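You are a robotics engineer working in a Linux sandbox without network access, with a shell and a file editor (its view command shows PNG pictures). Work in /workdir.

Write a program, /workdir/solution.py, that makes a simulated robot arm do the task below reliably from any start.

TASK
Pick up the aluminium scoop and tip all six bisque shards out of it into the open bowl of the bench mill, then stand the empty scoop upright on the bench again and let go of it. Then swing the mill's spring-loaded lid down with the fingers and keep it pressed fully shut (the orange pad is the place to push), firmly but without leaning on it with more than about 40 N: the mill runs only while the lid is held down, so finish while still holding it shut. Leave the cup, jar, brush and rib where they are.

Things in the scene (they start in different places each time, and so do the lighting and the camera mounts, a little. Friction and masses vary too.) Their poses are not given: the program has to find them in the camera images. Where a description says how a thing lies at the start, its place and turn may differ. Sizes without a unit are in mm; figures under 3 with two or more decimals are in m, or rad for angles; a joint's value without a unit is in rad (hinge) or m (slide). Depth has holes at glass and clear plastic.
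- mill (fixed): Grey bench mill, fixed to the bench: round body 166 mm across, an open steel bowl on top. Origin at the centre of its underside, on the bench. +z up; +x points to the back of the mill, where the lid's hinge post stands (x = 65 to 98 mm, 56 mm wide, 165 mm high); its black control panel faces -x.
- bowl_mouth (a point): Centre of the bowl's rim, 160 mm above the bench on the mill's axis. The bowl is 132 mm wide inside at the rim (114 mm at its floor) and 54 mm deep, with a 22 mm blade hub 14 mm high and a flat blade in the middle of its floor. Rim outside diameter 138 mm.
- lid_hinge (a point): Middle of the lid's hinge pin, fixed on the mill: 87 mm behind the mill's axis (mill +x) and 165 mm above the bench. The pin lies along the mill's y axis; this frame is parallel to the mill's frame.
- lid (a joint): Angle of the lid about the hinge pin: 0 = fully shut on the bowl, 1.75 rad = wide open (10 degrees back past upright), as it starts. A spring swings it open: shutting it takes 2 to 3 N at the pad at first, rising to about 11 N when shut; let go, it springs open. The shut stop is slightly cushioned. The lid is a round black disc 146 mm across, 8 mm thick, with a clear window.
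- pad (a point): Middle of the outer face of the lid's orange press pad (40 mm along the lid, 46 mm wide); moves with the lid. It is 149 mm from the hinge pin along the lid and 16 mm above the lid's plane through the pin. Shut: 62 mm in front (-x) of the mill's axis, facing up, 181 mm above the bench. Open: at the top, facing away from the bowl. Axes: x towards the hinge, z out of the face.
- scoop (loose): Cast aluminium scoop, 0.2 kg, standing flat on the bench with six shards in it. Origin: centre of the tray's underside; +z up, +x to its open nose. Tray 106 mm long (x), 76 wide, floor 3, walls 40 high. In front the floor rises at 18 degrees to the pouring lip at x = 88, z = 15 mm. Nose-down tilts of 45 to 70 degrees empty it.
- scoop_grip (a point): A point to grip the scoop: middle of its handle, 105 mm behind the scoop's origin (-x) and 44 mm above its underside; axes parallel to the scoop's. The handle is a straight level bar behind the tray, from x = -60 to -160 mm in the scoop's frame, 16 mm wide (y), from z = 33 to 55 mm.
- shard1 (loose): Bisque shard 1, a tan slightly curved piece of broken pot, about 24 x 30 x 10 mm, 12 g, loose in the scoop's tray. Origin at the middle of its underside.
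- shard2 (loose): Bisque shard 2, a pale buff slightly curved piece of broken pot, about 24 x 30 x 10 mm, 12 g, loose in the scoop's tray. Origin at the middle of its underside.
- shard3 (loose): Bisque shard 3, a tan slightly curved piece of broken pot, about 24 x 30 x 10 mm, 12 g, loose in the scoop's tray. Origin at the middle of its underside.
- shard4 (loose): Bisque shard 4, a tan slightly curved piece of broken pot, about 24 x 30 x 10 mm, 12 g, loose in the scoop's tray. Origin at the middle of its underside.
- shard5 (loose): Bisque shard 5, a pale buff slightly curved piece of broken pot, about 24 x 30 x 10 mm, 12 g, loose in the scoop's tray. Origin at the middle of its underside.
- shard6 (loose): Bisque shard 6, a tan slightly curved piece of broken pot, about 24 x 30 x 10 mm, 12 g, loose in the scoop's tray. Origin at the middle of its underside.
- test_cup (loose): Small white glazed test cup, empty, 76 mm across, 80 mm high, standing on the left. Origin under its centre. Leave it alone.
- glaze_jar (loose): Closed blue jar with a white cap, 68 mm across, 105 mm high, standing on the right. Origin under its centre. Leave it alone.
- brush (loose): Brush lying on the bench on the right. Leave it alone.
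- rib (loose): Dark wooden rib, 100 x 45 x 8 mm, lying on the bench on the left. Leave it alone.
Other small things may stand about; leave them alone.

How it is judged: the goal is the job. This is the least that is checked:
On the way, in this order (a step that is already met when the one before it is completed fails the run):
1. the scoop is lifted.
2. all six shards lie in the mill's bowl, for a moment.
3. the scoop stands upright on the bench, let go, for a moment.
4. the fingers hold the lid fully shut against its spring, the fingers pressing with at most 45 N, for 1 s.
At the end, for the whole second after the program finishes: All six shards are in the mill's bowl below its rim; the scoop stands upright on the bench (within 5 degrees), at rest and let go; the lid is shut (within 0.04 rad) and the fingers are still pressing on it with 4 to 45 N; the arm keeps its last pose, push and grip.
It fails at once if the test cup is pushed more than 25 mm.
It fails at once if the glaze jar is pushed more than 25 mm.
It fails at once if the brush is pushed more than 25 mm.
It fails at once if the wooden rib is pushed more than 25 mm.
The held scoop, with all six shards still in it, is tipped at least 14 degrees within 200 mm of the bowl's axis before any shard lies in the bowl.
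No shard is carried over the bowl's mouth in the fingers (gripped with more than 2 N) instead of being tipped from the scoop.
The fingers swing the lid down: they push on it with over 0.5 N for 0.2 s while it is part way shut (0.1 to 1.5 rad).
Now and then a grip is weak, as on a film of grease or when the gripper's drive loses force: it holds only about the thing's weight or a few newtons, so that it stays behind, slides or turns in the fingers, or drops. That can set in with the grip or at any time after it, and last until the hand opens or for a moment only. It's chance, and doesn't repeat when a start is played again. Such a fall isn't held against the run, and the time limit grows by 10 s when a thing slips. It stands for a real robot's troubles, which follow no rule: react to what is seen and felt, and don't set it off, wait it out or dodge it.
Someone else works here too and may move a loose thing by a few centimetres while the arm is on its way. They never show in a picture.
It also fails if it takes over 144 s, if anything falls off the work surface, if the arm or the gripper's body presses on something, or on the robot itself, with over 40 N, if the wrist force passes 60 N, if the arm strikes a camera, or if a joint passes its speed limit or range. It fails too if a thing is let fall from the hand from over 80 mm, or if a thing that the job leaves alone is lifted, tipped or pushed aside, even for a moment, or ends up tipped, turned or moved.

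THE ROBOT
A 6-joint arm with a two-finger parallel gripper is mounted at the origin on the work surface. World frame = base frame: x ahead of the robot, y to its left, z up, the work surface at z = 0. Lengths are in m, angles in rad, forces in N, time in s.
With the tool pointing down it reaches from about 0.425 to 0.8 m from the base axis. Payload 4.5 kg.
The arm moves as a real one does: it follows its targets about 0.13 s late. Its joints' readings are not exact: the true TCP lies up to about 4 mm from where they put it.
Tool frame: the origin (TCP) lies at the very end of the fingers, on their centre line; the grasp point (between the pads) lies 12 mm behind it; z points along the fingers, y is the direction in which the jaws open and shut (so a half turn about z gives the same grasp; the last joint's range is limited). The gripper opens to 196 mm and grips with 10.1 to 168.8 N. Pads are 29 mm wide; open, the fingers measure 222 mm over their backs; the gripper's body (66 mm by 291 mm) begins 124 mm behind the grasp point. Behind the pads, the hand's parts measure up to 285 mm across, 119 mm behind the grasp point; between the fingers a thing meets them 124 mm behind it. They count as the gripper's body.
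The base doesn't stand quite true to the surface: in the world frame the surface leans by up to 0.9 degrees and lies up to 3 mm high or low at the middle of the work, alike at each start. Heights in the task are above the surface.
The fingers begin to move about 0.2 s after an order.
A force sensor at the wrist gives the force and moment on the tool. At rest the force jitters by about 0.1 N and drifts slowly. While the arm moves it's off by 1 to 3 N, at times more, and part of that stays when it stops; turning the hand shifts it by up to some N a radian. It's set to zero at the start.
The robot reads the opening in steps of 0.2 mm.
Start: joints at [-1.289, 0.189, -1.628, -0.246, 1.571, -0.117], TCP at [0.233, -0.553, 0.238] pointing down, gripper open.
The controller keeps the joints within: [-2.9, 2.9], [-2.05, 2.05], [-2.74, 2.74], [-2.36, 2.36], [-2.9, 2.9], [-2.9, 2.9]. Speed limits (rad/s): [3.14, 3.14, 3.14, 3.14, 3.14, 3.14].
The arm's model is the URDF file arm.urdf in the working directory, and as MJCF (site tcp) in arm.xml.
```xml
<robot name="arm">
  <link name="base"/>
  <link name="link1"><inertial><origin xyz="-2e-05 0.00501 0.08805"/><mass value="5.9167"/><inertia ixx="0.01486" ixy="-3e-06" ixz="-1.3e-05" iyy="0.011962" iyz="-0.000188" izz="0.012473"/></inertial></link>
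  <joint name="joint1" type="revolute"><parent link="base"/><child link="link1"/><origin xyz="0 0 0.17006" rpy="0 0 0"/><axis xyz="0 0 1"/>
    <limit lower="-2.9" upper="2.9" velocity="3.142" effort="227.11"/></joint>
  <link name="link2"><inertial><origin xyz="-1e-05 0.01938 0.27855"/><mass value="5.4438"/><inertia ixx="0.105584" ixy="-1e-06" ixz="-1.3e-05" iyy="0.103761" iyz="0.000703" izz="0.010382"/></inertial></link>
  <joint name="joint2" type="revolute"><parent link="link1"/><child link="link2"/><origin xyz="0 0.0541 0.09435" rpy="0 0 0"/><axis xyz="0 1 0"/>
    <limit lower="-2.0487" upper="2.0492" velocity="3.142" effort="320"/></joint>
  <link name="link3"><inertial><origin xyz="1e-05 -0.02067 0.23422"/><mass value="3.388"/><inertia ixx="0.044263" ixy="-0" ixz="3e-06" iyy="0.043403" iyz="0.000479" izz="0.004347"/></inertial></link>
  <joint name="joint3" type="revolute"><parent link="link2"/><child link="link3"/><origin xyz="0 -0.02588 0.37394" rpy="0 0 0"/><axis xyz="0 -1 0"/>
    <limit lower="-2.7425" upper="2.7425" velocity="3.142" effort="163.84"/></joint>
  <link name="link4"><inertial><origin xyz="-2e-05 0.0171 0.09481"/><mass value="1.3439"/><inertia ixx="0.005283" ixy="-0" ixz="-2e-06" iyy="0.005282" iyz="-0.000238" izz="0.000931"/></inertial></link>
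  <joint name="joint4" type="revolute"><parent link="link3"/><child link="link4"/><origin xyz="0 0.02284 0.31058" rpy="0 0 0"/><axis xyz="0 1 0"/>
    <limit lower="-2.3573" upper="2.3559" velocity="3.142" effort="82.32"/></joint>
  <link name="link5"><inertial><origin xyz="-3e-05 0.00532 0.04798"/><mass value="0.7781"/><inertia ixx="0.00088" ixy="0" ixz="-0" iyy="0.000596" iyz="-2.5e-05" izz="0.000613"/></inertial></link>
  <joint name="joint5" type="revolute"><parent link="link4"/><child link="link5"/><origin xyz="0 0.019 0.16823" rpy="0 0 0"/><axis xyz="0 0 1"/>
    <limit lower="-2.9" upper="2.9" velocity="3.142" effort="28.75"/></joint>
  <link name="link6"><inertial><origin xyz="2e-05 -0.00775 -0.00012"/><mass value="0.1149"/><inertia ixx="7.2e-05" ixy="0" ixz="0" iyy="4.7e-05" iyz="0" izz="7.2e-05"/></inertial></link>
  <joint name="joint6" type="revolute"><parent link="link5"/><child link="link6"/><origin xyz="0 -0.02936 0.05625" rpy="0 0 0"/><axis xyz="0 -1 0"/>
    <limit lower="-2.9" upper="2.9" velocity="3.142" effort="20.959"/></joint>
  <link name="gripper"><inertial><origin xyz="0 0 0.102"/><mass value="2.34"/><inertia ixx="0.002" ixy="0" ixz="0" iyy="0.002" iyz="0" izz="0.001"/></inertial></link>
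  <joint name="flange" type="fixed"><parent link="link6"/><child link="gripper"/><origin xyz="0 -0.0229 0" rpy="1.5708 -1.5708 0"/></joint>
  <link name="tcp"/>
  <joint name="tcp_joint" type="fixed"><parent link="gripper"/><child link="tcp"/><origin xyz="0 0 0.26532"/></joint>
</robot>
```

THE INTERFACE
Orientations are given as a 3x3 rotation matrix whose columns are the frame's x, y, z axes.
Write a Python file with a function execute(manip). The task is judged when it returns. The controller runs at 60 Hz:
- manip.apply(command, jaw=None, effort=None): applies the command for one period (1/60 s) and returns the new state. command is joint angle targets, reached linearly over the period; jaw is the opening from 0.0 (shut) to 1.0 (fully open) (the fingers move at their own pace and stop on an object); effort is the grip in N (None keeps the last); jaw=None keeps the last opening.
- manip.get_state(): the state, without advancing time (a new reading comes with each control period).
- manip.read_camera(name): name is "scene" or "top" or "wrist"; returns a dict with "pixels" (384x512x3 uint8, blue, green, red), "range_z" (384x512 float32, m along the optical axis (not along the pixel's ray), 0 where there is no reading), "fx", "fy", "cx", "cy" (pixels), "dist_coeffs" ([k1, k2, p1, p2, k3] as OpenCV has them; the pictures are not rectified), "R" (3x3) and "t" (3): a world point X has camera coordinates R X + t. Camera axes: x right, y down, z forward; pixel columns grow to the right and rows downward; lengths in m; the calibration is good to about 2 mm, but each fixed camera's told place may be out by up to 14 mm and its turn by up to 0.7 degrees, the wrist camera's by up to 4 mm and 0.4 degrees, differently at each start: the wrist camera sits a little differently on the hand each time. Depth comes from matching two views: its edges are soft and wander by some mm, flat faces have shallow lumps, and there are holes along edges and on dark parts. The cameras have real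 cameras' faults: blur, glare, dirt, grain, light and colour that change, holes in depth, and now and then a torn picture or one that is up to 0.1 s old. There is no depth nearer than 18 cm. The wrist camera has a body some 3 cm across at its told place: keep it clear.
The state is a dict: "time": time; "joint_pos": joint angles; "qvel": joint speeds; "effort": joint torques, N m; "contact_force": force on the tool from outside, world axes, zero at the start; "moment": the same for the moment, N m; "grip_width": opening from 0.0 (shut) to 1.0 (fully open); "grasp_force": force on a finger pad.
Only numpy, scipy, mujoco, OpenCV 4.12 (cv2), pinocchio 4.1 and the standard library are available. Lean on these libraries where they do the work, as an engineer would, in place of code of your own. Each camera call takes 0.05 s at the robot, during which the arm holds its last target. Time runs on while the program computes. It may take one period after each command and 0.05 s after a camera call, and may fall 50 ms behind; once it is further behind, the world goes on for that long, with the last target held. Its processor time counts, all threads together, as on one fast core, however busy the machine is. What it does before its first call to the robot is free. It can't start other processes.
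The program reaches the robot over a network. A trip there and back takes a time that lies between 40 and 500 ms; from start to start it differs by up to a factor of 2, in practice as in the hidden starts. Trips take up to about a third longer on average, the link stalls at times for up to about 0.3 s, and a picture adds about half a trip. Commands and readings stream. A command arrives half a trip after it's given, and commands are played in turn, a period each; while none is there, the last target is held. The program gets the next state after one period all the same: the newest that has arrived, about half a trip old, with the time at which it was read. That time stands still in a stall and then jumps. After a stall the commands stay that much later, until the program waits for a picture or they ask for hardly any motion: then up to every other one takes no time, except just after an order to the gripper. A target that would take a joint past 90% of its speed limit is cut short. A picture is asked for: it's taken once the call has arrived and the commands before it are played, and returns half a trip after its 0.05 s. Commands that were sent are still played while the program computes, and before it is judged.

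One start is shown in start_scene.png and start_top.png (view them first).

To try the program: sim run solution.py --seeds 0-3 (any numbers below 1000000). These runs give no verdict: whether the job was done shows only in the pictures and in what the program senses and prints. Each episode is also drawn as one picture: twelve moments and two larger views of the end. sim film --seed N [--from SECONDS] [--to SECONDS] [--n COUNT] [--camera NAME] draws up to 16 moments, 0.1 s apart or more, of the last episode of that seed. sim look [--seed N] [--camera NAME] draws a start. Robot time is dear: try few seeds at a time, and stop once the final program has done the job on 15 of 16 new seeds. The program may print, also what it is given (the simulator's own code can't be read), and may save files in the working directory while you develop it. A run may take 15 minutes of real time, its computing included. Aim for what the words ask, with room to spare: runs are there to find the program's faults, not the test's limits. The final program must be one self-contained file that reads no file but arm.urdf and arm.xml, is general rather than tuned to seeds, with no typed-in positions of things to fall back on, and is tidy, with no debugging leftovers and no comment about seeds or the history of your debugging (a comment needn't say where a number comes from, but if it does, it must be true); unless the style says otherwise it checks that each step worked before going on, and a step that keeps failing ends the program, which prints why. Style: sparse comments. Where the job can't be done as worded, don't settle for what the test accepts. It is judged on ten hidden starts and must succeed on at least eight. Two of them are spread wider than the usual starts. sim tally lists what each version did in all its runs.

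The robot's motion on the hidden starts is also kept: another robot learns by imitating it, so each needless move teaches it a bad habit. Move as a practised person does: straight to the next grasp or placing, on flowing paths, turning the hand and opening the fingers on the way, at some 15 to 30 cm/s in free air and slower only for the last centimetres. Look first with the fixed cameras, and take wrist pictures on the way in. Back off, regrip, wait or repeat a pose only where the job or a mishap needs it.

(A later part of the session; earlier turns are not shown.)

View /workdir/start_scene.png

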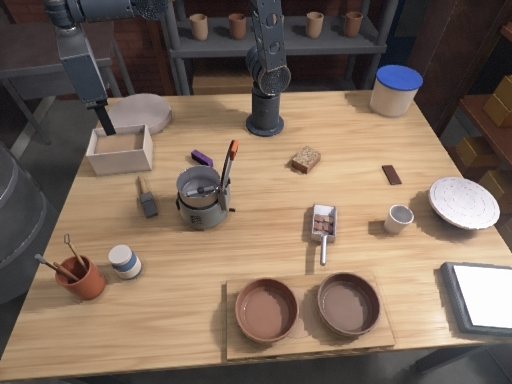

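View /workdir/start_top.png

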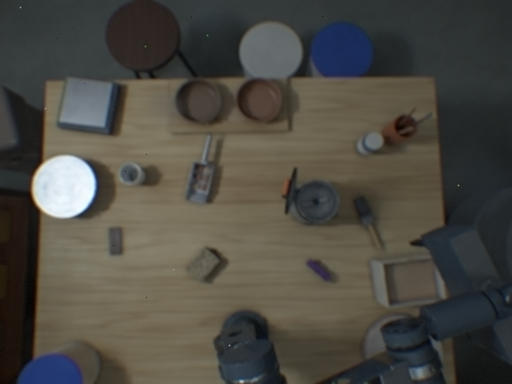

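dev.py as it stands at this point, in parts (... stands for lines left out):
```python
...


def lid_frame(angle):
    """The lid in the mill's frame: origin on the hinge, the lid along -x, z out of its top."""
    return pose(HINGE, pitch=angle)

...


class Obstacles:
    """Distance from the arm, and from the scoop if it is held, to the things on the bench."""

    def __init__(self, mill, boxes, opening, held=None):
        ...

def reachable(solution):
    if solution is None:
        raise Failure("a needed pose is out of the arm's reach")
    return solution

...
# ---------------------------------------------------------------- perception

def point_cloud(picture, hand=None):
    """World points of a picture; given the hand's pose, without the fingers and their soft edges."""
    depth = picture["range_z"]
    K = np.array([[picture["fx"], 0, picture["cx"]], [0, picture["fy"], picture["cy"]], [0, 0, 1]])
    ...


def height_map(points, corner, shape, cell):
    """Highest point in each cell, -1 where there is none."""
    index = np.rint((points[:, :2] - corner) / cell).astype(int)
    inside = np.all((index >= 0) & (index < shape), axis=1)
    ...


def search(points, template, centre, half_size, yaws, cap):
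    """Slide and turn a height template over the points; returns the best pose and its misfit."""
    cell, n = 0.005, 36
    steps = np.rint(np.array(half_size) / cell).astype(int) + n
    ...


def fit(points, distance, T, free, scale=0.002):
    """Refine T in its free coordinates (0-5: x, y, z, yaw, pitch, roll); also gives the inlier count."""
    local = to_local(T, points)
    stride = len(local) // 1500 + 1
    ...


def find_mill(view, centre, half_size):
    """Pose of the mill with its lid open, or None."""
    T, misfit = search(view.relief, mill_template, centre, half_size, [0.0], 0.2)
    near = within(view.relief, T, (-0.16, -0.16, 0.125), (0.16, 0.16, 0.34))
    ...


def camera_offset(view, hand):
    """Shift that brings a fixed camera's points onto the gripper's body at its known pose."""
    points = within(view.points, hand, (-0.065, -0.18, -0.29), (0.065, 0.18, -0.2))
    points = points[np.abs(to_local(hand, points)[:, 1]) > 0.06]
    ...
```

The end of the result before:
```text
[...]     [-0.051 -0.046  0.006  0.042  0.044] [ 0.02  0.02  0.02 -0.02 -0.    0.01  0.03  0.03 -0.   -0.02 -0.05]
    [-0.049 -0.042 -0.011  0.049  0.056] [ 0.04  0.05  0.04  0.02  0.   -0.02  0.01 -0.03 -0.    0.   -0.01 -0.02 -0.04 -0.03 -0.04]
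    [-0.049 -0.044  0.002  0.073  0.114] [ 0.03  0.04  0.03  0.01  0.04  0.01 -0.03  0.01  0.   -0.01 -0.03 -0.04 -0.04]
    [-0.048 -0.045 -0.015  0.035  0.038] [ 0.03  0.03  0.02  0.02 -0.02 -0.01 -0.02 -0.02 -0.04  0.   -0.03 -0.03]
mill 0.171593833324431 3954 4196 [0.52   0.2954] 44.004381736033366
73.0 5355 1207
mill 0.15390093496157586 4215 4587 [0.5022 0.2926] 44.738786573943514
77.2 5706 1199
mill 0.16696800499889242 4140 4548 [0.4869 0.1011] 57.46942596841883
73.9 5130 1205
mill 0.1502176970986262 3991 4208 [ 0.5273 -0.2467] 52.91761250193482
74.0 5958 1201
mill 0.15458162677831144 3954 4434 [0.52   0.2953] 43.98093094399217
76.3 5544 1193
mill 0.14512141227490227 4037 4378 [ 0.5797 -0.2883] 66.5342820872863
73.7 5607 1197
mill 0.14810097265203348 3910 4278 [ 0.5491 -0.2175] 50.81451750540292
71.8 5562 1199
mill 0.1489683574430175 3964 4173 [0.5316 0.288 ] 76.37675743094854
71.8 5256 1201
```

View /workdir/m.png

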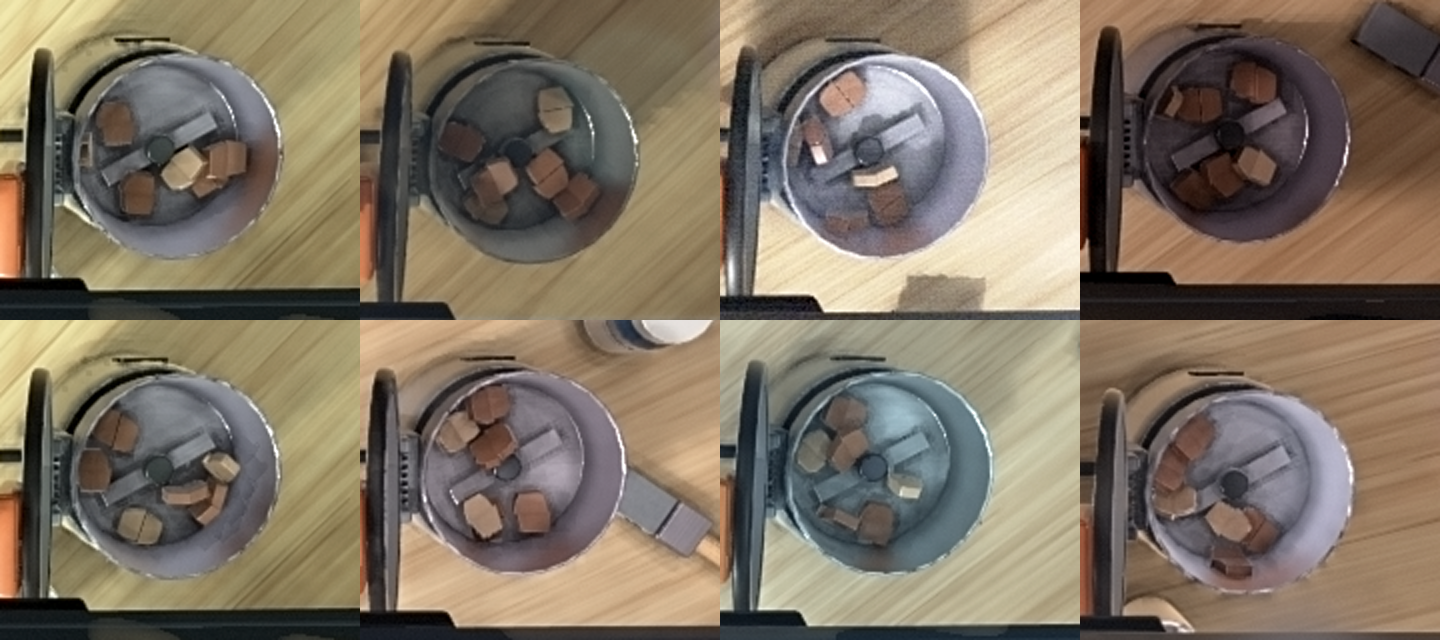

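```bash
cd /workdir; cat > solution.py <<'E'
"""Tip the shards from the scoop into the bench mill, stand the scoop down and hold the lid shut."""
from collections import deque, namedtuple
from itertools import product

import cv2
import mujoco
import numpy as np
from scipy.interpolate import BSpline
from scipy.ndimage import gaussian_filter1d
from scipy.optimize import least_squares
from scipy.spatial.transform import Rotation, Slerp

DT = 1 / 60
JAW_SPAN = 0.196
JOINT_LIMITS = np.array([2.9, 2.05, 2.74, 2.36, 2.9, 2.9]) - 0.05
SPEED, TURN_SPEED, JOINT_SPEED = 0.28, 1.1, 1.6
CLEARANCE = 0.03
WORK_CENTRE, WORK_HALF_SIZE = np.array([0.55, 0.0]), (0.3, 0.55)
ALL_YAWS = np.radians(np.arange(0, 360, 8))

BOWL_FLOOR, RIM_HEIGHT = 0.106, 0.160
HINGE = np.array([0.087, 0.0, 0.165])
LID_OPEN = 1.75
LIP = np.array([0.088, 0.0, 0.015])
RAMP_FOOT = np.array([0.053, 0.0, 0.0])
HANDLE_HEIGHT, HANDLE_WIDTH = 0.044, 0.016
FULL_BOWL = 68e-6

GRIP_FORCE, LIGHT_GRIP = 80.0, 25.0
HAND_MOMENT = 0.33          # kg m, hand and scoop about the force sensor
PRESS_STIFFNESS = 20e3      # N/m, arm against a hard stop
POUR_TILT = np.radians(64)


class Failure(Exception):
    """The job cannot go on."""


class Slip(Exception):
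    """The scoop is not held as it should be."""


# ---------------------------------------------------------------- geometry

def pose(position=(0, 0, 0), yaw=0.0, pitch=0.0, roll=0.0):
    T = np.eye(4)
    T[:3, :3] = Rotation.from_euler("ZYX", [yaw, pitch, roll]).as_matrix()
    T[:3, 3] = position
    return T


def yaw_of(T):
    return np.arctan2(T[1, 0], T[0, 0])


def pitch_of(T):
    return np.arctan2(-T[2, 0], T[2, 2])


def angle_between(A, B):
    return np.arccos(np.clip((np.trace(A[:3, :3].T @ B[:3, :3]) - 1) / 2, -1, 1))


def to_world(T, points):
    return np.asarray(points) @ T[:3, :3].T + T[:3, 3]


def to_local(T, points):
    return (np.asarray(points) - T[:3, 3]) @ T[:3, :3]


def raised(T, height):
    return pose((0, 0, height)) @ T


def hand_down(position, yaw):
    return pose(position, yaw, roll=np.pi)


def lid_frame(angle):
    """The lid in the mill's frame: origin on the hinge, the lid along -x, z out of its top."""
    return pose(HINGE, pitch=angle)


def handle_grip(along, lean):
    """The hand in the scoop's frame, the wrist camera over the handle's free end."""
    return pose((along, 0, HANDLE_HEIGHT), pitch=lean) @ hand_down((0, 0, -0.03), np.pi)


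def pour_poses(mill, heading):
    """Scoop poses that tip it nose down while the lip sinks to just above the bowl."""
    bowl = pose(mill[:3, 3] + (0, 0, RIM_HEIGHT), heading)
    return [bowl @ pose((0.008 * s - 0.03, 0, 0.006 + 0.069 * (1 - s) ** 2), pitch=0.15 + s * (POUR_TILT - 0.15))
            @ pose(-LIP) for s in np.linspace(0, 1, 15)]


def lid_poses(mill, lean):
    """Hand poses whose leading fingertip edge follows the pad from behind the open lid to nearly shut."""
    poses = []
    for angle in np.linspace(LID_OPEN + 0.1 + 0.2 * lean, 0.01, 30):
        edge = to_world(lid_frame(angle), (-0.154, 0, 0.016))
        tilt = -lean * np.clip(angle - 0.7, 0, 1)
        poses.append(mill @ pose(edge, pitch=tilt) @ hand_down((0.013, 0, 0), -np.pi / 2))
    return poses


def standing_poses(spot, pitch):
    """Scoop poses that rock it from nose down to flat without the lip leaving its place."""
    poses = []
    for angle in np.linspace(pitch, 0, 10):
        T = pose((LIP[0], 0, 0), pitch=angle) @ pose(-LIP)
        poses.append(spot @ raised(T, -to_world(T, [LIP, RAMP_FOOT])[:, 2].min()))
    return poses


# ---------------------------------------------------------------- kinematics and planning

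class Kinematics:
    def __init__(self):
        self.model = mujoco.MjModel.from_xml_path("arm.xml")
        self.data = mujoco.MjData(self.model)

    def forward(self, q):
        self.data.qpos[:] = q
        mujoco.mj_kinematics(self.model, self.data)
        T = np.eye(4)
        T[:3, :3] = self.data.site_xmat[0].reshape(3, 3)
        T[:3, 3] = self.data.site_xpos[0]
        return T

    def jacobian(self):
        """At the joint angles last given to forward()."""
        jac = np.zeros((6, 6))
        mujoco.mj_comPos(self.model, self.data)
        mujoco.mj_jacSite(self.model, self.data, jac[:3], jac[3:], 0)
        return jac

    def inverse(self, T, q):
        """Joint angles for the pose T, elbow up and near q, or None."""
        quat, error = np.zeros(4), np.zeros(6)
        for _ in range(30):
            now = self.forward(q)
            error[:3] = T[:3, 3] - now[:3, 3]
            mujoco.mju_mat2Quat(quat, (T[:3, :3] @ now[:3, :3].T).ravel())
            mujoco.mju_quat2Vel(error[3:], quat, 1.0)
            if error @ error < 1e-10:
                usable = np.all(np.abs(q) < JOINT_LIMITS) and q[2] < -0.35 and np.sin(q[4]) > 0.2
                return q if usable else None
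            jac = self.jacobian()
            step = np.linalg.solve(jac.T @ jac + 1e-6 * np.eye(6), jac.T @ error)
            q = q + step * min(1.0, 0.5 / np.abs(step).max())
        return None

    def track(self, poses, q):
        path = []
        for T in poses:
            q = self.inverse(T, q)
            if q is None:
                return None
            path.append(q)
        return np.array(path)


KIN = Kinematics()


class Obstacles:
    """Distance from the arm, and from the scoop if it is held, to the things on the bench."""
    RANGE = 0.05

    def __init__(self, mill, boxes, opening, held=None):
        spec = mujoco.MjSpec.from_file("arm.xml")
        kinds = mujoco.mjtGeom
        box, cylinder, capsule = kinds.mjGEOM_BOX, kinds.mjGEOM_CYLINDER, kinds.mjGEOM_CAPSULE

        def add(body, kind, T, size):
            spec.body(body).add_geom(type=kind, pos=T[:3, 3], size=size,
                                     quat=Rotation.from_matrix(T[:3, :3]).as_quat(scalar_first=True))

        tcp, lid = pose(spec.site("tcp").pos), mill @ lid_frame(LID_OPEN)
        add("link3", capsule, pose((0, -0.02, 0.155)), (0.06, 0.155, 0))
        add("link4", capsule, pose((0, 0.02, 0.112)), (0.048, 0.112, 0))
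        add("link4", cylinder, pose((0, -0.04, 0), roll=np.pi / 2), (0.058, 0.085, 0))
        add("gripper", box, tcp @ pose((0, 0, -0.198)), (0.033, 0.146, 0.068))
        add("gripper", box, tcp @ pose((0.073, 0.018, -0.245)), (0.02, 0.02, 0.02))
        for y in (-opening / 2 - 0.0065, opening / 2 + 0.0065):
            add("gripper", box, tcp @ pose((0, y, -0.065)), (0.0145, 0.0065, 0.065))
        if held is not None:
            add("gripper", box, tcp @ held @ pose((0.016, 0, 0.02)), (0.072, 0.038, 0.02))
            add("gripper", box, tcp @ held @ pose((-0.11, 0, HANDLE_HEIGHT)), (0.05, 0.008, 0.011))

        add("world", cylinder, pose((0, 0, 0.16)), (0.08, 0.16, 0))
        add("world", box, pose((0, 0, -0.05)), (1.2, 1.2, 0.05))
        add("world", cylinder, mill @ pose((0, 0, 0.055)), (0.083, 0.055, 0))
        add("world", cylinder, mill @ pose((0, 0, 0.08)), (0.069, 0.08, 0))
        add("world", box, mill @ pose((0.0815, 0, 0.086)), (0.0165, 0.028, 0.086))
        add("world", cylinder, lid @ pose((-0.087, 0, 0.002)), (0.073, 0.006, 0))
        add("world", box, lid @ pose((-0.149, 0, 0.008)), (0.02, 0.023, 0.008))
        for T, size in boxes:
            add("world", box, T, size)
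        self.model = spec.compile()
        self.data = mujoco.MjData(self.model)
        fixed = self.model.geom_bodyid == 0
        self.pairs = np.array(list(product(np.flatnonzero(~fixed), np.flatnonzero(fixed))))
        self.reach = self.model.geom_rbound[self.pairs].sum(1) + self.RANGE

    def distance(self, q, bench=True):
        self.data.qpos[:] = q
        mujoco.mj_kinematics(self.model, self.data)
        centres = self.data.geom_xpos[self.pairs]
        near = np.linalg.norm(centres[:, 0] - centres[:, 1], axis=1) < self.reach
        if not bench:
            near &= self.model.geom_pos[self.pairs[:, 1], 2] > -0.04
        return min((mujoco.mj_geomDistance(self.model, self.data, a, b, self.RANGE, None)
                    for a, b in self.pairs[near].tolist()), default=self.RANGE)

    def room(self, path):
        """Least distance along a path that is meant to come close to the bench."""
        return min(self.distance(q, bench=False) for q in path)


def reachable(solution):
    if solution is None:
        raise Failure("a needed pose is out of the arm's reach")
    return solution


def line(start, goal):
    s = np.linspace(0, 1, 8)
    poses = start + s[:, None, None] * (goal - start)
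    poses[:, :3, :3] = Slerp([0, 1], Rotation.from_matrix([start[:3, :3], goal[:3, :3]]))(s).as_matrix()
    return poses


def straight(q, goal):
    return reachable(KIN.track(line(KIN.forward(q), goal), q))


def arch_curves(p0, p1, leave, arrive, s):
    """Smooth curves from p0 to p1 with various lifts and sideways bulges, the shortest first."""
    up = np.array([0, 0, 1.0])
    a, b = p0 + leave * up, p1 + arrive * up
    side = np.cross(up, b - a)
    side /= np.linalg.norm(side) + 1e-9
    lifts, controls = (0, 0.04, 0.08, 0.13, 0.18, 0.24, 0.32), []
    for h0, h1, bulge, inset in product(lifts, lifts, (0, -0.07, 0.07, -0.14, 0.14, -0.2), (0.25, 0.0)):
        out = bulge * side
        c, d = a + inset * (b - a) + h0 * up, b + inset * (a - b) + h1 * up
        controls.append([p0, a if leave else a + 0.3 * (c - a), c + 2 * inset * out, (2 * c + d) / 3 + out,
                         (c + 2 * d) / 3 + out, d + 2 * inset * out, b if arrive else b + 0.3 * (d - b), p1])
    curves = BSpline.design_matrix(s, np.r_[[0] * 4, 0.2, 0.4, 0.6, 0.8, [1] * 4], 3).toarray() @ np.array(controls)
    length, bending = (np.linalg.norm(np.diff(curves, n, axis=1), axis=2).sum(1) for n in (1, 2))
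    return curves[np.argsort(length + 0.5 * bending)]


def arch(q0, q1, obstacles, leave=0.0, arrive=0.0, not_over=None):
    """Shortest clear path from q0 to q1 that starts and ends with the given upright stretches."""
    T0, T1 = KIN.forward(q0), KIN.forward(q1)
    s = np.linspace(0, 1, 49)
    curves = arch_curves(T0[:3, 3], T1[:3, 3], leave, arrive, s)
    if not_over is not None:
        curves = curves[np.linalg.norm(curves[:, :, :2] - not_over[:2, 3], axis=2).min(1) > 0.09]
    blend = np.interp(s, (0.1 * bool(leave), 1 - 0.1 * bool(arrive)), (0, 1))
    blend = blend * blend * (3 - 2 * blend)
    guesses = q0 + blend[:, None] * (q1 - q0)
    poses = np.tile(np.eye(4), (len(s), 1, 1))
    poses[:, :3, :3] = Slerp([0, 1], Rotation.from_matrix([T0[:3, :3], T1[:3, :3]]))(blend).as_matrix()
    ends = [(max(obstacles.distance(q), -0.01) - 0.004, T[:3, 3]) for q, T in ((q0, T0), (q1, T1))]
    order = list(range(len(s)))
    for wanted, curve in product((CLEARANCE, CLEARANCE / 2), curves):
        poses[:, :3, 3] = curve
        # Near its ends the path cannot have much more room than the ends themselves.
        need = np.min([room + 0.12 * np.linalg.norm(curve - end, axis=1) for room, end in ends], axis=0)
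        path = guesses.copy()
        for i in order:
            q = KIN.inverse(poses[i], guesses[i])
            if q is None or obstacles.distance(q) < min(wanted, need[i]):
                order.insert(0, order.pop(order.index(i)))
                break
            path[i] = q
        else:
            return path
    raise Failure("there is no clear path for the arm")


Leg = namedtuple("Leg", "path pace jaw effort", defaults=(1.0, None, None))


def timed(legs):
    """One flowing joint trajectory through the legs, a row per period, and the row at which each begins."""
    path, times, starts = [legs[0].path[0]], [0.0], []
    for leg in legs:
        starts.append(round((times[-1] + 0.2) / DT) if starts else 0)
        for q in leg.path[1:]:
            A, B = KIN.forward(path[-1]), KIN.forward(q)
            step = max(np.linalg.norm(B[:3, 3] - A[:3, 3]) / SPEED, angle_between(A, B) / TURN_SPEED,
                       np.abs(q - path[-1]).max() / JOINT_SPEED)
            times.append(times[-1] + step / leg.pace + 1e-6)
            path.append(q)
    t = np.arange(-0.2, times[-1] + 0.2 + DT, DT)
    rows = np.column_stack([np.interp(t, times, joint) for joint in np.transpose(path)])
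    return gaussian_filter1d(rows, 0.08 / DT, axis=0, mode="nearest", radius=12), starts


# ---------------------------------------------------------------- perception

def point_cloud(picture, hand=None):
    """World points of a picture; given the hand's pose, without the fingers and their soft edges."""
    depth = picture["range_z"]
    K = np.array([[picture["fx"], 0, picture["cx"]], [0, picture["fy"], picture["cy"]], [0, 0, 1]])
    pixels = np.indices(depth.shape, np.float32)[::-1].reshape(2, -1).T.copy()
    rays = cv2.undistortPoints(pixels[:, None], K, np.asarray(picture["dist_coeffs"], float))[:, 0]
    local = np.column_stack([rays, np.ones(len(rays))]) * depth.reshape(-1, 1)
    points, keep = (local - picture["t"]) @ np.asarray(picture["R"]), depth > 0
    if hand is not None:
        x, _, z = to_local(hand, points).T
        fingers = keep & ((np.abs(x) < 0.02) & (z < 0.004)).reshape(depth.shape)
        keep &= cv2.dilate(fingers.astype(np.uint8), np.ones((7, 7), np.uint8)) == 0
    return points[keep.ravel()]


class View:
    """Points in the world, and their relief: the same with heights above the bench they show."""

    def __init__(self, points):
        self.points = P = points
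        flat = P[(P[:, 0] > 0) & (np.hypot(P[:, 0], P[:, 1]) < 0.85) & (np.abs(P[:, 2]) < 0.04)][::11]
        self.plane = np.zeros(3)
        if len(flat) > 200:
            A = np.column_stack([flat[:, :2], np.ones(len(flat))])
            self.plane[2] = np.percentile(flat[:, 2], 35)
            for tolerance in (0.012, 0.008, 0.005, 0.004, 0.003):
                near = np.abs(flat[:, 2] - A @ self.plane) < tolerance
                self.plane = np.linalg.lstsq(A[near], flat[near, 2], rcond=None)[0]
        self.relief = np.column_stack([P[:, :2], P[:, 2] - self.bench(P[:, :2])])

    def bench(self, xy):
        return xy @ self.plane[:2] + self.plane[2]

    def on_bench(self, T):
        return raised(T, self.bench(T[:2, 3]) - T[2, 3])


def within(points, T, low, high):
    local = to_local(T, points)
    return points[np.all((local > low) & (local < high), axis=1)]


def height_map(points, corner, shape, cell):
    """Highest point in each cell, -1 where there is none."""
    index = np.rint((points[:, :2] - corner) / cell).astype(int)
    inside = np.all((index >= 0) & (index < shape), axis=1)
    heights = np.full(shape, -1, np.float32)
    np.maximum.at(heights, tuple(index[inside].T), points[inside, 2].astype(np.float32))
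    return heights


def search(points, template, centre, half_size, yaws, cap):
    """Slide and turn a height template over the points; returns the best pose and its misfit."""
    cell, n = 0.005, 36
    steps = np.rint(np.array(half_size) / cell).astype(int) + n
    corner = centre - steps * cell
    heights = height_map(points[points[:, 2] < 0.2], corner, tuple(2 * steps + 1), cell)
    seen, heights = (heights > -1).astype(np.float32), np.clip(heights, 0, cap)
    x, y = np.mgrid[-n:n + 1, -n:n + 1] * cell

    def correlate(image, kernel):
        return cv2.matchTemplate(image, kernel.astype(np.float32), cv2.TM_CCORR)

    found = []
    for yaw in yaws:
        model, mask = template(np.cos(yaw) * x + np.sin(yaw) * y, np.cos(yaw) * y - np.sin(yaw) * x)
        model = cv2.GaussianBlur(model, (0, 0), 0.7) * mask
        energy = correlate(seen, model ** 2) + 0.1 * np.sum(model ** 2)
        misfit = 1 + (correlate(heights ** 2, mask) - 2 * correlate(heights, model)) / energy
        best = np.unravel_index(misfit.argmin(), misfit.shape)
        found.append((misfit[best], yaw, *(corner + (np.array(best) + n) * cell)))
    misfit, yaw, x, y = min(found)
    return pose((x, y, 0), yaw), misfit


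def scoop_template(x, y):
    y = np.abs(y)
    tray = np.where((y > 0.031) | (x < -0.049), 0.033, 0.012) * ((x > -0.058) & (x < 0.088) & (y < 0.04))
    heights = np.where((x > -0.162) & (x < -0.053) & (y < 0.0105), 0.05, tray)
    return heights, (x > -0.177) & (x < 0.1) & (y < np.where(x > -0.07, 0.055, 0.035))


def mill_template(x, y):
    r = np.hypot(x, y)
    return np.where(r < 0.055, 0.11, 0.14) * (r < 0.072), (r < 0.072) | ((r > 0.095) & (r < 0.115))


def box_distance(p, centre, half, rounding=0.0):
    d = np.abs(p - centre) - half + rounding
    return np.linalg.norm(np.maximum(d, 0), axis=1) + np.minimum(d.max(1), 0) - rounding


def scoop_distance(p):
    mirrored = np.column_stack([p[:, 0], np.abs(p[:, 1]), p[:, 2]])
    floor = p - np.outer(np.maximum(p[:, 0] - RAMP_FOOT[0], 0), (0, 0, 0.35))
    return np.min([box_distance(p, (-0.105, 0, HANDLE_HEIGHT), (0.055, 0.008, 0.011), 0.006),
                   box_distance(p, (-0.0535, 0, 0.02), (0.002, 0.038, 0.02)),
                   box_distance(mirrored, (0.01, 0.0365, 0.02), (0.065, 0.0015, 0.02)),
                   box_distance(floor, (0.016, 0, 0.0015), (0.072, 0.038, 0.0015))], axis=0)


def mill_distance(p):
    wall = np.hypot(p[:, 0], p[:, 1]) - np.interp(p[:, 2], (BOWL_FLOOR, RIM_HEIGHT), (0.059, 0.0675))
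    lid = to_local(lid_frame(LID_OPEN), p)
    disc = np.hypot(np.maximum(np.hypot(lid[:, 0] + 0.087, lid[:, 1]) - 0.073, 0), lid[:, 2])
    pad = box_distance(lid, (-0.149, 0, 0.01), (0.02, 0.023, 0.006))
    return np.where(p[:, 2] < 0.17, wall, np.minimum(np.maximum(disc - 0.003, 0), pad))


def hand_distance(p):
    return box_distance(p, (0, 0, -0.198), (0.033, 0.1455, 0.0675))


def fit(points, distance, T, free):
    """Refine T in its free coordinates (0-5: x, y, z, yaw, pitch, roll); also gives the inlier count."""
    local = to_local(T, points)
    if len(local) < 20:
        return T, 0
    sample = local[::len(local) // 1000 + 1]

    def step(values):
        v = np.zeros(6)
        v[list(free)] = values
        return pose(v[:3], *v[3:] * 10)

    values = np.zeros(len(free))
    for width in (0.006, 0.002):
        values = least_squares(lambda v: distance(to_local(step(v), sample)), values,
                               loss="cauchy", f_scale=width, x_scale=0.01, max_nfev=20, ftol=1e-4).x
    return T @ step(values), np.count_nonzero(np.abs(distance(to_local(step(values), local))) < 0.004)


def find_scoop(view, near=None):
    """Pose of the scoop standing upright on the bench, or None."""
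    if near is None:
        T, misfit = search(view.relief, scoop_template, WORK_CENTRE, WORK_HALF_SIZE, ALL_YAWS, 0.08)
    else:
        yaws = yaw_of(near) + np.radians(np.arange(-36, 37, 6))
        T, misfit = search(view.relief, scoop_template, near[:2, 3], (0.09, 0.09), yaws, 0.08)
    points = within(view.relief, T, (-0.175, -0.05, 0.022), (0.07, 0.05, 0.065))
    points = points[scoop_distance(to_local(T, points)) < 0.012]
    T, count = fit(points, scoop_distance, T, (0, 1, 3))
    handle = within(points, T, (-0.165, -0.012, 0.04), (-0.07, 0.012, 0.06))
    print("scoop", misfit, count, len(points), len(handle), T[:2, 3], np.degrees(yaw_of(T)))  # DEV
    good = misfit < 0.7 and count > max(40, 0.65 * len(points)) and len(handle) > 15
    return view.on_bench(T) if good else None


def find_held_scoop(view, hand, held):
    """Pose of the scoop in the hand's frame, starting from where it was, or None."""
    points = within(view.points[view.relief[:, 2] > 0.005], hand, (-0.12, -0.045, -0.1), (0.11, 0.045, 0.2))
    pivot = pose((to_local(held, (0, 0, -0.03))[0], 0, HANDLE_HEIGHT))
    best, most = None, 300
    for turn in (0, 0.25, 0.5, 0.8, 1.1, 1.4, -0.25):
        T = hand @ held @ pivot @ pose(pitch=turn) @ np.linalg.inv(pivot)
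        near = points[scoop_distance(to_local(T, points)) < 0.025]
        T, count = fit(near, scoop_distance, T, (0, 1, 2, 4))
        print("held", turn, count, len(near), len(points), (np.linalg.inv(hand) @ T)[:3, 3], pitch_of(T))  # DEV
        if count > most:
            best, most = np.linalg.inv(hand) @ T, count
            best[1, 3] = 0
        if turn == 0 and count > 1200 and count > 0.7 * len(near):
            break
    return best


def find_mill(view, near=None):
    """Pose of the mill with its lid open, or None."""
    area = (WORK_CENTRE, WORK_HALF_SIZE) if near is None else (near[:2, 3], (0.04, 0.04))
    T, misfit = search(view.relief, mill_template, *area, [0.0], 0.2)
    points = within(view.relief, T, (-0.16, -0.16, 0.125), (0.16, 0.16, 0.34))
    radius = np.linalg.norm(points[:, :2] - T[:2, 3], axis=1)
    lid = points[(points[:, 2] > 0.24) & (radius < 0.15)]
    if misfit > 0.4 or len(lid) < 30:
        return None
    x, y = np.median(lid[:, :2], axis=0) - T[:2, 3]
    T = pose(T[:3, 3], np.arctan2(y, x))
    local = to_local(T, points)
    bowl = (points[:, 2] < 0.165) & (radius < 0.08) & (local[:, 0] < 0.05)
    points = points[bowl | ((points[:, 2] > 0.2) & (mill_distance(local) < 0.025))]
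    T, count = fit(points, mill_distance, T, (0, 1, 3))
    print("mill", misfit, count, len(points), T[:2, 3], np.degrees(yaw_of(T)))  # DEV
    return view.on_bench(T) if count > max(100, 0.5 * len(points)) else None


def camera_offset(points, hand):
    """Shift that brings a fixed camera's points onto the gripper's body at its known pose."""
    points = within(points, hand, (-0.065, -0.18, -0.29), (0.065, 0.18, -0.2))
    points = points[np.abs(to_local(hand, points)[:, 1]) > 0.06]
    T, count = fit(points, hand_distance, hand, (0, 1, 2))
    print("offset", count, len(points), hand[:3, 3] - T[:3, 3])  # DEV
    return hand[:3, 3] - T[:3, 3] if count > 300 else np.zeros(3)


def scoop_box(scoop):
    return scoop @ pose((-0.036, 0, 0.028)), (0.124, 0.038, 0.028)


def loose_points(view, known, margin):
    """Points standing on the bench within the arm's reach that belong to none of the known boxes."""
    P = view.relief
    radius = np.hypot(P[:, 0], P[:, 1])
    P = P[(radius > 0.3) & (radius < 1.0) & (P[:, 0] > 0.1) & (P[:, 2] > 0.005) & (P[:, 2] < 0.23)]
    for T, half in known:
        P = P[box_distance(to_local(T, P), 0, half) > margin]
    return P


def boxes_round(points):
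    """An upright box round each cluster of points."""
    cell, corner = 0.006, np.array([0.0, -1.0])
    heights = height_map(points, corner, (168, 335), cell)
    solid = cv2.morphologyEx((heights > 0).astype(np.uint8), cv2.MORPH_OPEN, np.ones((3, 3), np.uint8))
    count, labels = cv2.connectedComponents(solid, connectivity=4)
    boxes = []
    for label in range(1, count):
        inside = labels == label
        (x, y), size, angle = cv2.minAreaRect((corner + np.argwhere(inside) * cell).astype(np.float32))
        top = np.percentile(heights[inside], 97)
        boxes.append((pose((x, y, top / 2), np.radians(angle)), (*(np.array(size) + cell) / 2, top / 2)))
    return boxes


def bowl_contents(view, mill):
    """Volume that stands above the bowl's floor, the blade included."""
    local = to_local(mill, view.points)
    local = local[(np.hypot(local[:, 0], local[:, 1]) < 0.058) & (local[:, 2] < 0.17)]
    heights = height_map(local, np.array([-0.06, -0.06]), (41, 41), 0.003)
    return np.maximum(heights[heights > 0.09] - BOWL_FLOOR, 0).mean() * np.pi * 0.0587 ** 2


def tray_has_shards(view, scoop):
    local = to_local(scoop, within(view.points, scoop, (-0.044, -0.027, -0.01), (0.08, 0.027, 0.05)))
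    return np.count_nonzero(scoop_distance(local) > 0.005) > 0.03 * len(local)


def shard_grasps(view, box, yaw):
    """Hand poses on the bench and openings that would pinch part of a heap of shards, the best first."""
    T, half = box
    standing = within(view.relief, T, (-0.12, -0.12, 0.005 - half[2]), (0.12, 0.12, 0.08))
    heap = standing[box_distance(to_local(T, standing), 0, half) < 0.004]
    grasps = []
    for turn in np.radians(np.arange(-90, 90, 15)):
        frame = pose((*T[:2, 3], 0), yaw + turn)
        x, y, _ = to_local(frame, heap).T
        for middle in (x.mean(), x.min() + 0.014, x.max() - 0.014):
            band = np.abs(x - middle) < 0.018
            low, high = y[band].min(), y[band].max()
            centre = frame @ pose((middle, (low + high) / 2, 0))
            gap = np.abs(to_local(centre, standing)[:, :2]) - (0, (high - low) / 2)
            in_the_way = np.count_nonzero((gap[:, 0] < 0.018) & (gap[:, 1] > 0.002) & (gap[:, 1] < 0.026))
            cost = high - low + 3 * abs(x[band].mean() - middle) + 0.004 * abs(turn) + 0.001 * in_the_way
            grasps.append((cost, view.on_bench(centre) @ hand_down((0, 0, 0), 0), high - low + 0.016))
    return [grasp[1:] for grasp in sorted(grasps, key=lambda grasp: grasp[0])]


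# ---------------------------------------------------------------- the robot

class Robot:
    def __init__(self, manip):
        self.manip = manip
        self.state = manip.get_state()
        self.q = np.array(self.state["joint_pos"])
        self.delay = 0.6        # from giving a command to reading its effect
        self.offsets = {}
        self.felt = deque(maxlen=16)

    @property
    def hand(self):
        return KIN.forward(self.q)

    @property
    def opening(self):
        return self.state["grip_width"] * JAW_SPAN

    @property
    def force(self):
        return np.asarray(self.state["contact_force"])

    def send(self, q, jaw=None, effort=None):
        self.q = q
        self.state = self.manip.apply(q, jaw=None if jaw is None else jaw / JAW_SPAN, effort=effort)

    def wait(self, seconds, jaw=None, effort=None):
        self.send(self.q, jaw, effort)
        for _ in range(round(seconds / DT) - 1):
            self.send(self.q)

    def move(self, *legs, alarm=None):
        """Follow the legs without stopping between them; brakes and returns False if the alarm goes."""
        rows, starts = timed(legs)
        orders = {start: (leg.jaw, leg.effort) for start, leg in zip(starts, legs)}
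        lags = []
        self.felt.clear()
        for i, q in enumerate(rows):
            self.send(q, *orders.get(i, ()))
            if i > 70:
                lags.append(np.abs(rows[i - 70:i] - self.state["joint_pos"]).sum(1)[::-1].argmin() + 1)
            if alarm and alarm():
                for k in np.minimum(i + np.cumsum(np.linspace(1, 0, 12)), len(rows) - 1):
                    self.send(np.array([np.interp(k, np.arange(len(rows)), joint) for joint in rows.T]))
                return False
        if len(lags) > 30:
            self.delay = max(np.median(lags) * DT, 0.3)
        return True

    def look(self, camera):
        if camera == "wrist":
            self.wait(0.12)
            return View(point_cloud(self.manip.read_camera(camera), self.hand))
        points = point_cloud(self.manip.read_camera(camera))
        offset = self.offsets.get(camera, np.zeros(3))
        self.offsets[camera] = offset + camera_offset(points + offset, self.hand)
        return View(points + self.offsets[camera])

    def close_fingers(self, effort):
        """Returns the width of what is gripped."""
        self.wait(0.2, jaw=0.0, effort=effort)
        widths = deque(maxlen=4)
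        for _ in range(round(2.5 / DT)):
            self.send(self.q)
            widths.append(self.opening)
            if self.opening < 0.002 or (self.state["grasp_force"] > 5 and np.ptp(widths) < 0.001):
                break
        return self.opening

    def load_moment(self):
        """Nose-down moment of the held scoop over the last quarter second; None if it cannot be told."""
        if self.felt and self.felt[-1][0] == self.state["time"]:
            return None
        T = KIN.forward(self.state["joint_pos"])
        twist = KIN.jacobian() @ self.state["qvel"]
        velocity = twist[:3] - np.cross(twist[3:], 0.14 * T[:3, 2])
        moment = -T[:3, 1] @ self.state["moment"] - HAND_MOMENT * 9.81 * T[2, 0]
        self.felt.append((self.state["time"], velocity, moment))
        times, velocities, moments = zip(*self.felt)
        if len(times) < self.felt.maxlen or T[2, 2] > -0.95 or times[-1] - times[0] > 0.35:
            return None
        acceleration = (velocities[-1] - velocities[0]) / (times[-1] - times[0])
        return np.mean(moments) - 0.9 * HAND_MOMENT * T[:3, 0] @ acceleration

    def creep_to_stop(self, travel, hard):
        """Sink until a hard stop is felt, so slowly that the late readings cost under a millimetre."""
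        start, depth, stale = self.hand, 0.0, 0
        pushes = deque(maxlen=15)
        settled = self.state["time"] + self.delay + 0.35
        while depth < travel:
            then = self.state["time"]
            depth += 0.0009 / self.delay * DT * (stale < 3)
            self.send(reachable(KIN.inverse(raised(start, -depth), self.q)))
            stale = stale + 1 if self.state["time"] == then else 0
            pushes.append(self.force[2])
            if pushes[-1] > hard or (self.state["time"] > settled and pushes[-1] > min(pushes) + 2):
                return True
        return False


# ---------------------------------------------------------------- the job

class Job:
    def __init__(self, manip):
        self.robot = Robot(manip)
        self.parked = self.robot.q
        self.mill = self.scoop = None
        self.boxes = []
        self.held = None            # the scoop in the hand's frame while it is held
        self.loaded = True          # shards are thought to be in the scoop
        self.touch_height = None    # where the fingertips meet the bench, from its seen height

    def run(self):
        self.survey()
        for _ in range(6):
            if self.loaded:
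                try:
                    self.pick_up()
                    self.pour()
                    self.put_down()
                except Slip as slip:
                    print(f"Recovering: {slip}")
                    self.recover()
            if self.loaded:
                continue
            if self.look_into_bowl() or not self.gather():
                return self.shut_lid()
        raise Failure("the shards could not be poured in six tries")

    def obstacles(self, opening, extra=()):
        return Obstacles(self.mill, [*self.boxes, *extra], opening, self.held)

    def big_things(self):
        mill = self.mill @ pose((0.025, 0, 0.17)), (0.11, 0.083, 0.17)
        hand = self.robot.hand @ pose((0, 0, -0.2)), (0.06, 0.16, 0.22)
        return [mill, hand, scoop_box(self.scoop)]

    def travel(self, goal, opening, *after, extra=(), **shape):
        """Go to a pose with the hand not holding the scoop, rising out of wherever the fingers are."""
        robot, legs = self.robot, []
        q = robot.q
        if robot.hand[2, 3] < 0.07:
            legs.append(Leg(straight(q, raised(robot.hand, 0.075 - robot.hand[2, 3])), 0.7))
            q, shape["leave"] = legs[0].path[-1], 0.03
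        obstacles = self.obstacles(max(opening, robot.opening), extra)
        path = arch(q, reachable(KIN.inverse(goal, q)), obstacles, **shape)
        robot.move(*legs, Leg(path, jaw=opening, effort=LIGHT_GRIP), *after)

    def survey(self):
        for camera in ("top", "scene", "top"):
            view = self.robot.look(camera)
            self.mill, self.scoop = find_mill(view), find_scoop(view)
            if self.mill is not None and self.scoop is not None:
                self.boxes = boxes_round(loose_points(view, self.big_things(), 0.022))
                self.camera = camera
                return
        raise Failure("the mill or the scoop is not to be seen")

    def refine_survey(self):
        """With the gripper now close to the work, correct the fixed camera's place by it."""
        before = self.robot.offsets[self.camera]
        self.robot.look(self.camera)
        shift = pose((*(self.robot.offsets[self.camera] - before)[:2], 0))
        self.mill = shift @ self.mill
        self.boxes = [(shift @ T, half) for T, half in self.boxes]
        self.camera = None

    def find_scoop_again(self):
        """Returns the view that shows it; the arm steps aside if it hides the scoop."""
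        for step_aside, camera in ((False, "top"), (True, "top"), (False, "scene")):
            if step_aside:
                self.travel(KIN.forward(self.parked), 0.06)
            view = self.robot.look(camera)
            scoop = find_scoop(view)
            if scoop is not None:
                self.scoop = raised(scoop, self.scoop[2, 3] - scoop[2, 3])
                return view
        raise Failure("the scoop is not standing upright on the bench")

    def choose_grip(self, extra=()):
        """Close to the tray and upright if there is room, else leaning or further along the handle."""
        options = []
        for opening in (0.11, 0.06):
            obstacles = self.obstacles(opening, extra)
            for along, lean in ((-0.081, 0), (-0.089, -0.25), (-0.105, 0), (-0.11, -0.25), (-0.085, 0.25),
                                (-0.135, 0), (-0.135, -0.25)):
                grip = handle_grip(along, lean)
                path = KIN.track(line(raised(self.scoop @ grip, 0.11), self.scoop @ grip), self.robot.q)
                if path is not None:
                    options.append((min(obstacles.room(path), 0.024), grip, opening))
                    if options[-1][0] == 0.024:
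                        return grip, opening
        if not options or max(option[0] for option in options) < 0.003:
            raise Failure("there is no room to grip the scoop's handle")
        return max(options, key=lambda option: option[0])[1:]

    def pick_up(self):
        robot = self.robot
        for _ in range(3):
            grip, opening = self.choose_grip()
            self.travel(raised(self.scoop @ grip, 0.11), opening, arrive=0.02)
            if self.camera:
                self.refine_survey()
            view = robot.look("wrist")
            scoop = find_scoop(view, self.scoop)
            if scoop is not None:
                break
            self.find_scoop_again()
        else:
            raise Failure("the wrist camera does not find the scoop")
        self.scoop = scoop
        self.mill[2, 3] = view.bench(self.mill[:2, 3] / 3 + scoop[:2, 3] * 2 / 3)
        grip, opening = self.choose_grip(boxes_round(loose_points(view, self.big_things(), 0.022)))
        print("grip", grip[:3, 3], grip[0, 2], opening, "mill", self.mill[:3, 3])  # DEV
        down = straight(robot.q, raised(scoop @ grip, 0.06))
        robot.move(Leg(down, 0.7, jaw=opening), Leg(straight(down[-1], scoop @ grip), 0.45))
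        width = robot.close_fingers(GRIP_FORCE)
        print("width", width, robot.state["time"])  # DEV
        if abs(width - HANDLE_WIDTH) > 0.004:
            raise Slip("the fingers did not close on the handle")
        self.held = np.linalg.inv(grip)
        robot.move(Leg(straight(robot.q, raised(robot.hand, 0.03)), 0.55))
        self.check_hold()

    def measure_hold(self):
        """Update how the scoop sits in the fingers; returns how far it has turned and slid."""
        view, before = self.robot.look("wrist"), self.held
        self.robot.wait(DT)
        gripping = self.robot.opening > HANDLE_WIDTH / 2
        self.held = find_held_scoop(view, self.robot.hand, before) if gripping else None
        if gripping and self.held is None:
            self.held = find_held_scoop(self.robot.look("wrist"), self.robot.hand, before)
        if self.held is None:
            if gripping and self.robot.hand[2, 3] > 0.08:
                raise Failure("the fingers grip something, but the scoop is not to be seen in them")
            raise Slip("the scoop has left the fingers")
        turn = angle_between(before, self.held)
        slide = np.linalg.norm(to_local(before, (0, 0, -0.03)) - to_local(self.held, (0, 0, -0.03)))
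        if turn < 0.025 and slide < 0.003:
            self.held = before
        return turn, slide

    def check_hold(self):
        turn, _ = self.measure_hold()
        depth = HANDLE_HEIGHT + 0.011 - to_local(self.held, (0, 0, 0))[2]
        print("hold", turn, _, depth, self.robot.state["grasp_force"], self.robot.state["time"])  # DEV
        if turn > 0.07 or depth < 0.025:
            raise Slip("the scoop has shifted in the fingers")
        if self.robot.state["grasp_force"] < GRIP_FORCE / 2:
            raise Slip("the grip is weak")

    def knock_or_drop(self):
        return self.robot.opening < HANDLE_WIDTH / 2 or np.linalg.norm(self.robot.force) > 15

    def carry_alarm(self):
        moment = self.robot.load_moment()
        if moment is not None: MOM.append(moment)  # DEV
        return self.knock_or_drop() or (moment is not None and moment < 0.06)

    def plan_pour(self):
        """The carry and the tipping, from the side of the bowl that is quickest and clear of the lid."""
        robot, grip = self.robot, np.linalg.inv(self.held)
        loaded, bare = self.obstacles(HANDLE_WIDTH), Obstacles(self.mill, self.boxes, HANDLE_WIDTH)
        options = []
        for heading in yaw_of(self.mill) + np.radians(np.arange(-110, 111, 10)):
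            poses = [T @ grip for T in pour_poses(self.mill, heading)]
            path = KIN.track(poses, robot.q)
            if path is not None:
                room = min(loaded.room(path[:4]), bare.room(path))
                joints = np.abs(path[0] - robot.q).sum() + np.abs(path[-1] - path[0]).sum()
                time = np.linalg.norm(poses[0][:3, 3] - robot.hand[:3, 3]) / SPEED + 0.25 * joints / JOINT_SPEED
                if room > 0.015:
                    options.append((time + 200 * max(CLEARANCE - room, 0), heading, path))
        for _, heading, path in sorted(options, key=lambda option: option[0])[:4]:
            try:
                print("heading", np.degrees(heading), bare.room(path))  # DEV
                return arch(robot.q, path[0], loaded, leave=0.04), heading
            except Failure:
                continue
        raise Failure("there is no clear way to tip the scoop over the bowl")

    def pour(self):
        robot = self.robot
        for _ in range(3):
            carry, heading = self.plan_pour()
            arrived = robot.move(Leg(carry, 0.9), alarm=self.carry_alarm)
            self.check_hold()
            if arrived:
                break
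        else:
            raise Slip("the scoop does not ride steadily")
        poses = [T @ np.linalg.inv(self.held) for T in pour_poses(self.mill, heading)]
        tipping = np.vstack([robot.q, reachable(KIN.track(poses[1:], robot.q))])
        if not robot.move(Leg(tipping[:6], 0.7), Leg(tipping[5:], 0.55), alarm=self.knock_or_drop):
            raise Slip("the scoop was knocked or dropped while tipping")
        robot.wait(0.45)
        self.loaded = False
        self.put_down(Leg(tipping[::-1]))

    def put_down(self, *before):
        """Stand the scoop where it was taken from; one that hangs nose down is rocked flat on its lip."""
        robot = self.robot
        q = before[-1].path[-1] if before else robot.q
        grip = np.linalg.inv(self.held)
        sag = pitch_of(hand_down((0, 0, 0), np.pi) @ self.held)
        if sag < 0.1:
            poses = [self.scoop @ grip]
        else:
            pivot = np.array([to_local(self.held, (0, 0, -0.03))[0], 0, HANDLE_HEIGHT])
            upright = hand_down((0, 0, 0), yaw_of(self.scoop) + np.pi)
            poses = [pose(to_world(T, pivot)) @ upright @ pose(-to_world(self.held, pivot))
                     for T in standing_poses(self.scoop, sag)]
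        landing = reachable(KIN.track([*line(raised(poses[0], 0.025), poses[0]), *poses[1:]], q))
        if np.linalg.norm(KIN.forward(q)[:3, 3] - poses[0][:3, 3]) < 0.05:
            legs = [Leg(straight(q, poses[0]), 0.3)]
        else:
            legs = [*before, Leg(arch(q, landing[0], self.obstacles(HANDLE_WIDTH), arrive=0.04,
                                      leave=0.0 if before else 0.03)),
                    Leg(landing[:8], 0.3, effort=LIGHT_GRIP)]
        if len(poses) > 1:
            legs.append(Leg(landing[7:], 0.4, effort=10.1))
        if not robot.move(*legs, alarm=self.return_alarm if before else self.knock_or_drop):
            raise Slip("the scoop slipped or was knocked on the way down")
        robot.wait(0.3, jaw=0.06)
        self.held = None
        scoop = find_scoop(robot.look("wrist"), self.scoop)
        if scoop is None:
            raise Slip("the scoop does not stand where it was put")
        self.scoop = scoop

    def recover(self):
        """Get the scoop standing on the bench with the hand empty, and any spilt shards back in it."""
        robot = self.robot
        airborne, spilt = robot.hand[2, 3] > 0.08, False
        for _ in range(3):
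            if self.held is None:
                break
            try:
                self.measure_hold()
                spilt |= pitch_of(robot.hand @ self.held) > 0.5
                self.put_down()
                break
            except Slip as slip:
                print(f"Recovering: {slip}")
        if self.held is not None:
            raise Failure("the scoop could not be put down")
        if robot.opening < 0.05:
            robot.wait(0.4, jaw=max(robot.opening + 0.03, 0.06))
        lost = robot.hand[2, 3] > 0.08
        if self.loaded and airborne and (spilt or lost):
            self.gather()
        elif not self.loaded and (lost or find_scoop(robot.look("wrist"), self.scoop) is None):
            self.find_scoop_again()

    def strays(self, view):
        points = loose_points(view, [*self.big_things(), *self.boxes], 0.006)
        return [(T, half) for T, half in boxes_round(points)
                if 0.0035 < half[2] < 0.018 and max(half[:2]) < 0.055 and 0.33 < np.linalg.norm(T[:2, 3]) < 0.82]

    def gather(self):
        """Put the shards that lie on the bench into the scoop; returns whether it then holds any."""
        robot = self.robot
        self.travel(KIN.forward(self.parked), 0.06)
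        places = [T[:2, 3] for T, _ in self.strays(self.find_scoop_again())]
        print("strays", places)  # DEV
        self.travel(self.scoop @ hand_down((0.05, 0, 0.16), np.pi), 0.06)
        view = robot.look("wrist")
        scoop = find_scoop(view, self.scoop)
        self.scoop = self.scoop if scoop is None else scoop
        self.loaded = tray_has_shards(view, self.scoop)
        for _ in range(12):
            # What the wrist camera sees now replaces what was known of that part of the bench.
            seen = view.points[::7, :2]
            places = [xy for xy in places if np.count_nonzero(np.linalg.norm(seen - xy, axis=1) < 0.02) < 60]
            boxes = self.strays(view)
            places += [T[:2, 3] for T, _ in boxes]
            print("strays", robot.state["time"], self.loaded, places)  # DEV
            if not places:
                break
            target = places.pop(np.argmin([np.linalg.norm(xy - robot.hand[:2, 3]) for xy in places]))
            view = self.fetch_shard(target)
        return self.loaded

    def fetch_shard(self, xy):
        """Look at a place and put a shard from there into the scoop; returns the view without it."""
        raise NotImplementedError

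    def plan_lid(self):
        for lean in (0, 0.2, 0.4):
            poses = lid_poses(self.mill, lean)
            if KIN.track([raised(poses[0], 0.055), raised(poses[0], 0.055) @ pose((0, -0.008, 0)), *poses], self.robot.q) is not None:
                return poses
        raise Failure("the lid is out of the arm's reach")

    def look_into_bowl(self):
        """From above and behind the lid, find the mill exactly; returns whether all the shards are in."""
        self.travel(raised(self.plan_lid()[0], 0.055), 0.0, extra=[scoop_box(self.scoop)])
        for _ in range(3):
            view = self.robot.look("wrist")
            mill = find_mill(view, self.mill)
            if mill is not None:
                self.mill = mill
                print("volume", bowl_contents(view, mill) * 1e6)  # DEV
                return bowl_contents(view, mill) > FULL_BOWL
        raise Failure("the wrist camera does not find the mill")

    def shut_lid(self):
        robot = self.robot
        for _ in range(2):
            if robot.hand[2, 3] < 0.3 or np.linalg.norm(robot.hand[:2, 3] - self.mill[:2, 3]) > 0.22:
                self.look_into_bowl()
            poses = self.plan_lid()
            down = straight(robot.q, poses[0])
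            swing = reachable(KIN.track(poses, down[-1]))
            robot.move(Leg(down, 0.7), Leg(swing[:-2], 0.65), Leg(swing[-3:], 0.25))
            if robot.creep_to_stop(0.014, hard=18) and self.hold_shut():
                return
            if robot.force[2] > 5:
                robot.move(Leg(np.vstack([robot.q, swing[-2::-1]]), 0.6), Leg(down[::-1], 0.7))
            self.look_into_bowl()
        raise Failure("the lid does not shut")

    def hold_shut(self):
        robot = self.robot
        trim = 0.0003
        for _ in range(5):
            robot.send(reachable(KIN.inverse(raised(robot.hand, trim), robot.q)))
            robot.wait(robot.delay + 0.3)
            push = np.linalg.norm(robot.force)
            gap = KIN.forward(robot.state["joint_pos"])[2, 3] - self.mill[2, 3] - HINGE[2] - 0.016
            print("press", robot.force, push, gap, robot.delay, robot.state["time"])  # DEV
            if gap > 0.008:
                return False
            if robot.force[2] > 15.5 and push < 32:
                robot.wait(0.7)
                return True
            trim = (push - 25) / PRESS_STIFFNESS if push >= 32 else -0.0004
        return False


MOM = []  # DEV


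def execute(manip):
    try:
        Job(manip).run()
        print("Done: the shards are in the bowl, the scoop stands and the lid is held shut.")
    except Failure as failure:
        print(f"Stopped: {failure}")
    print("moment", np.percentile(MOM, [0, 5, 50, 100]))  # DEV
E
python3 - <<'E'
s=open('/workdir/solution.py').read()
s=s.replace("""                    self.pour()
                    self.put_down()
""","""                    self.pour()
""").replace("self.return_alarm if before","self.carry_alarm if before")
open('/workdir/solution.py','w').write(s)
E
cat solution.py wrap.py > dev.py; sim run dev.py --seeds 1,4,9,10 | tee out.txt
```

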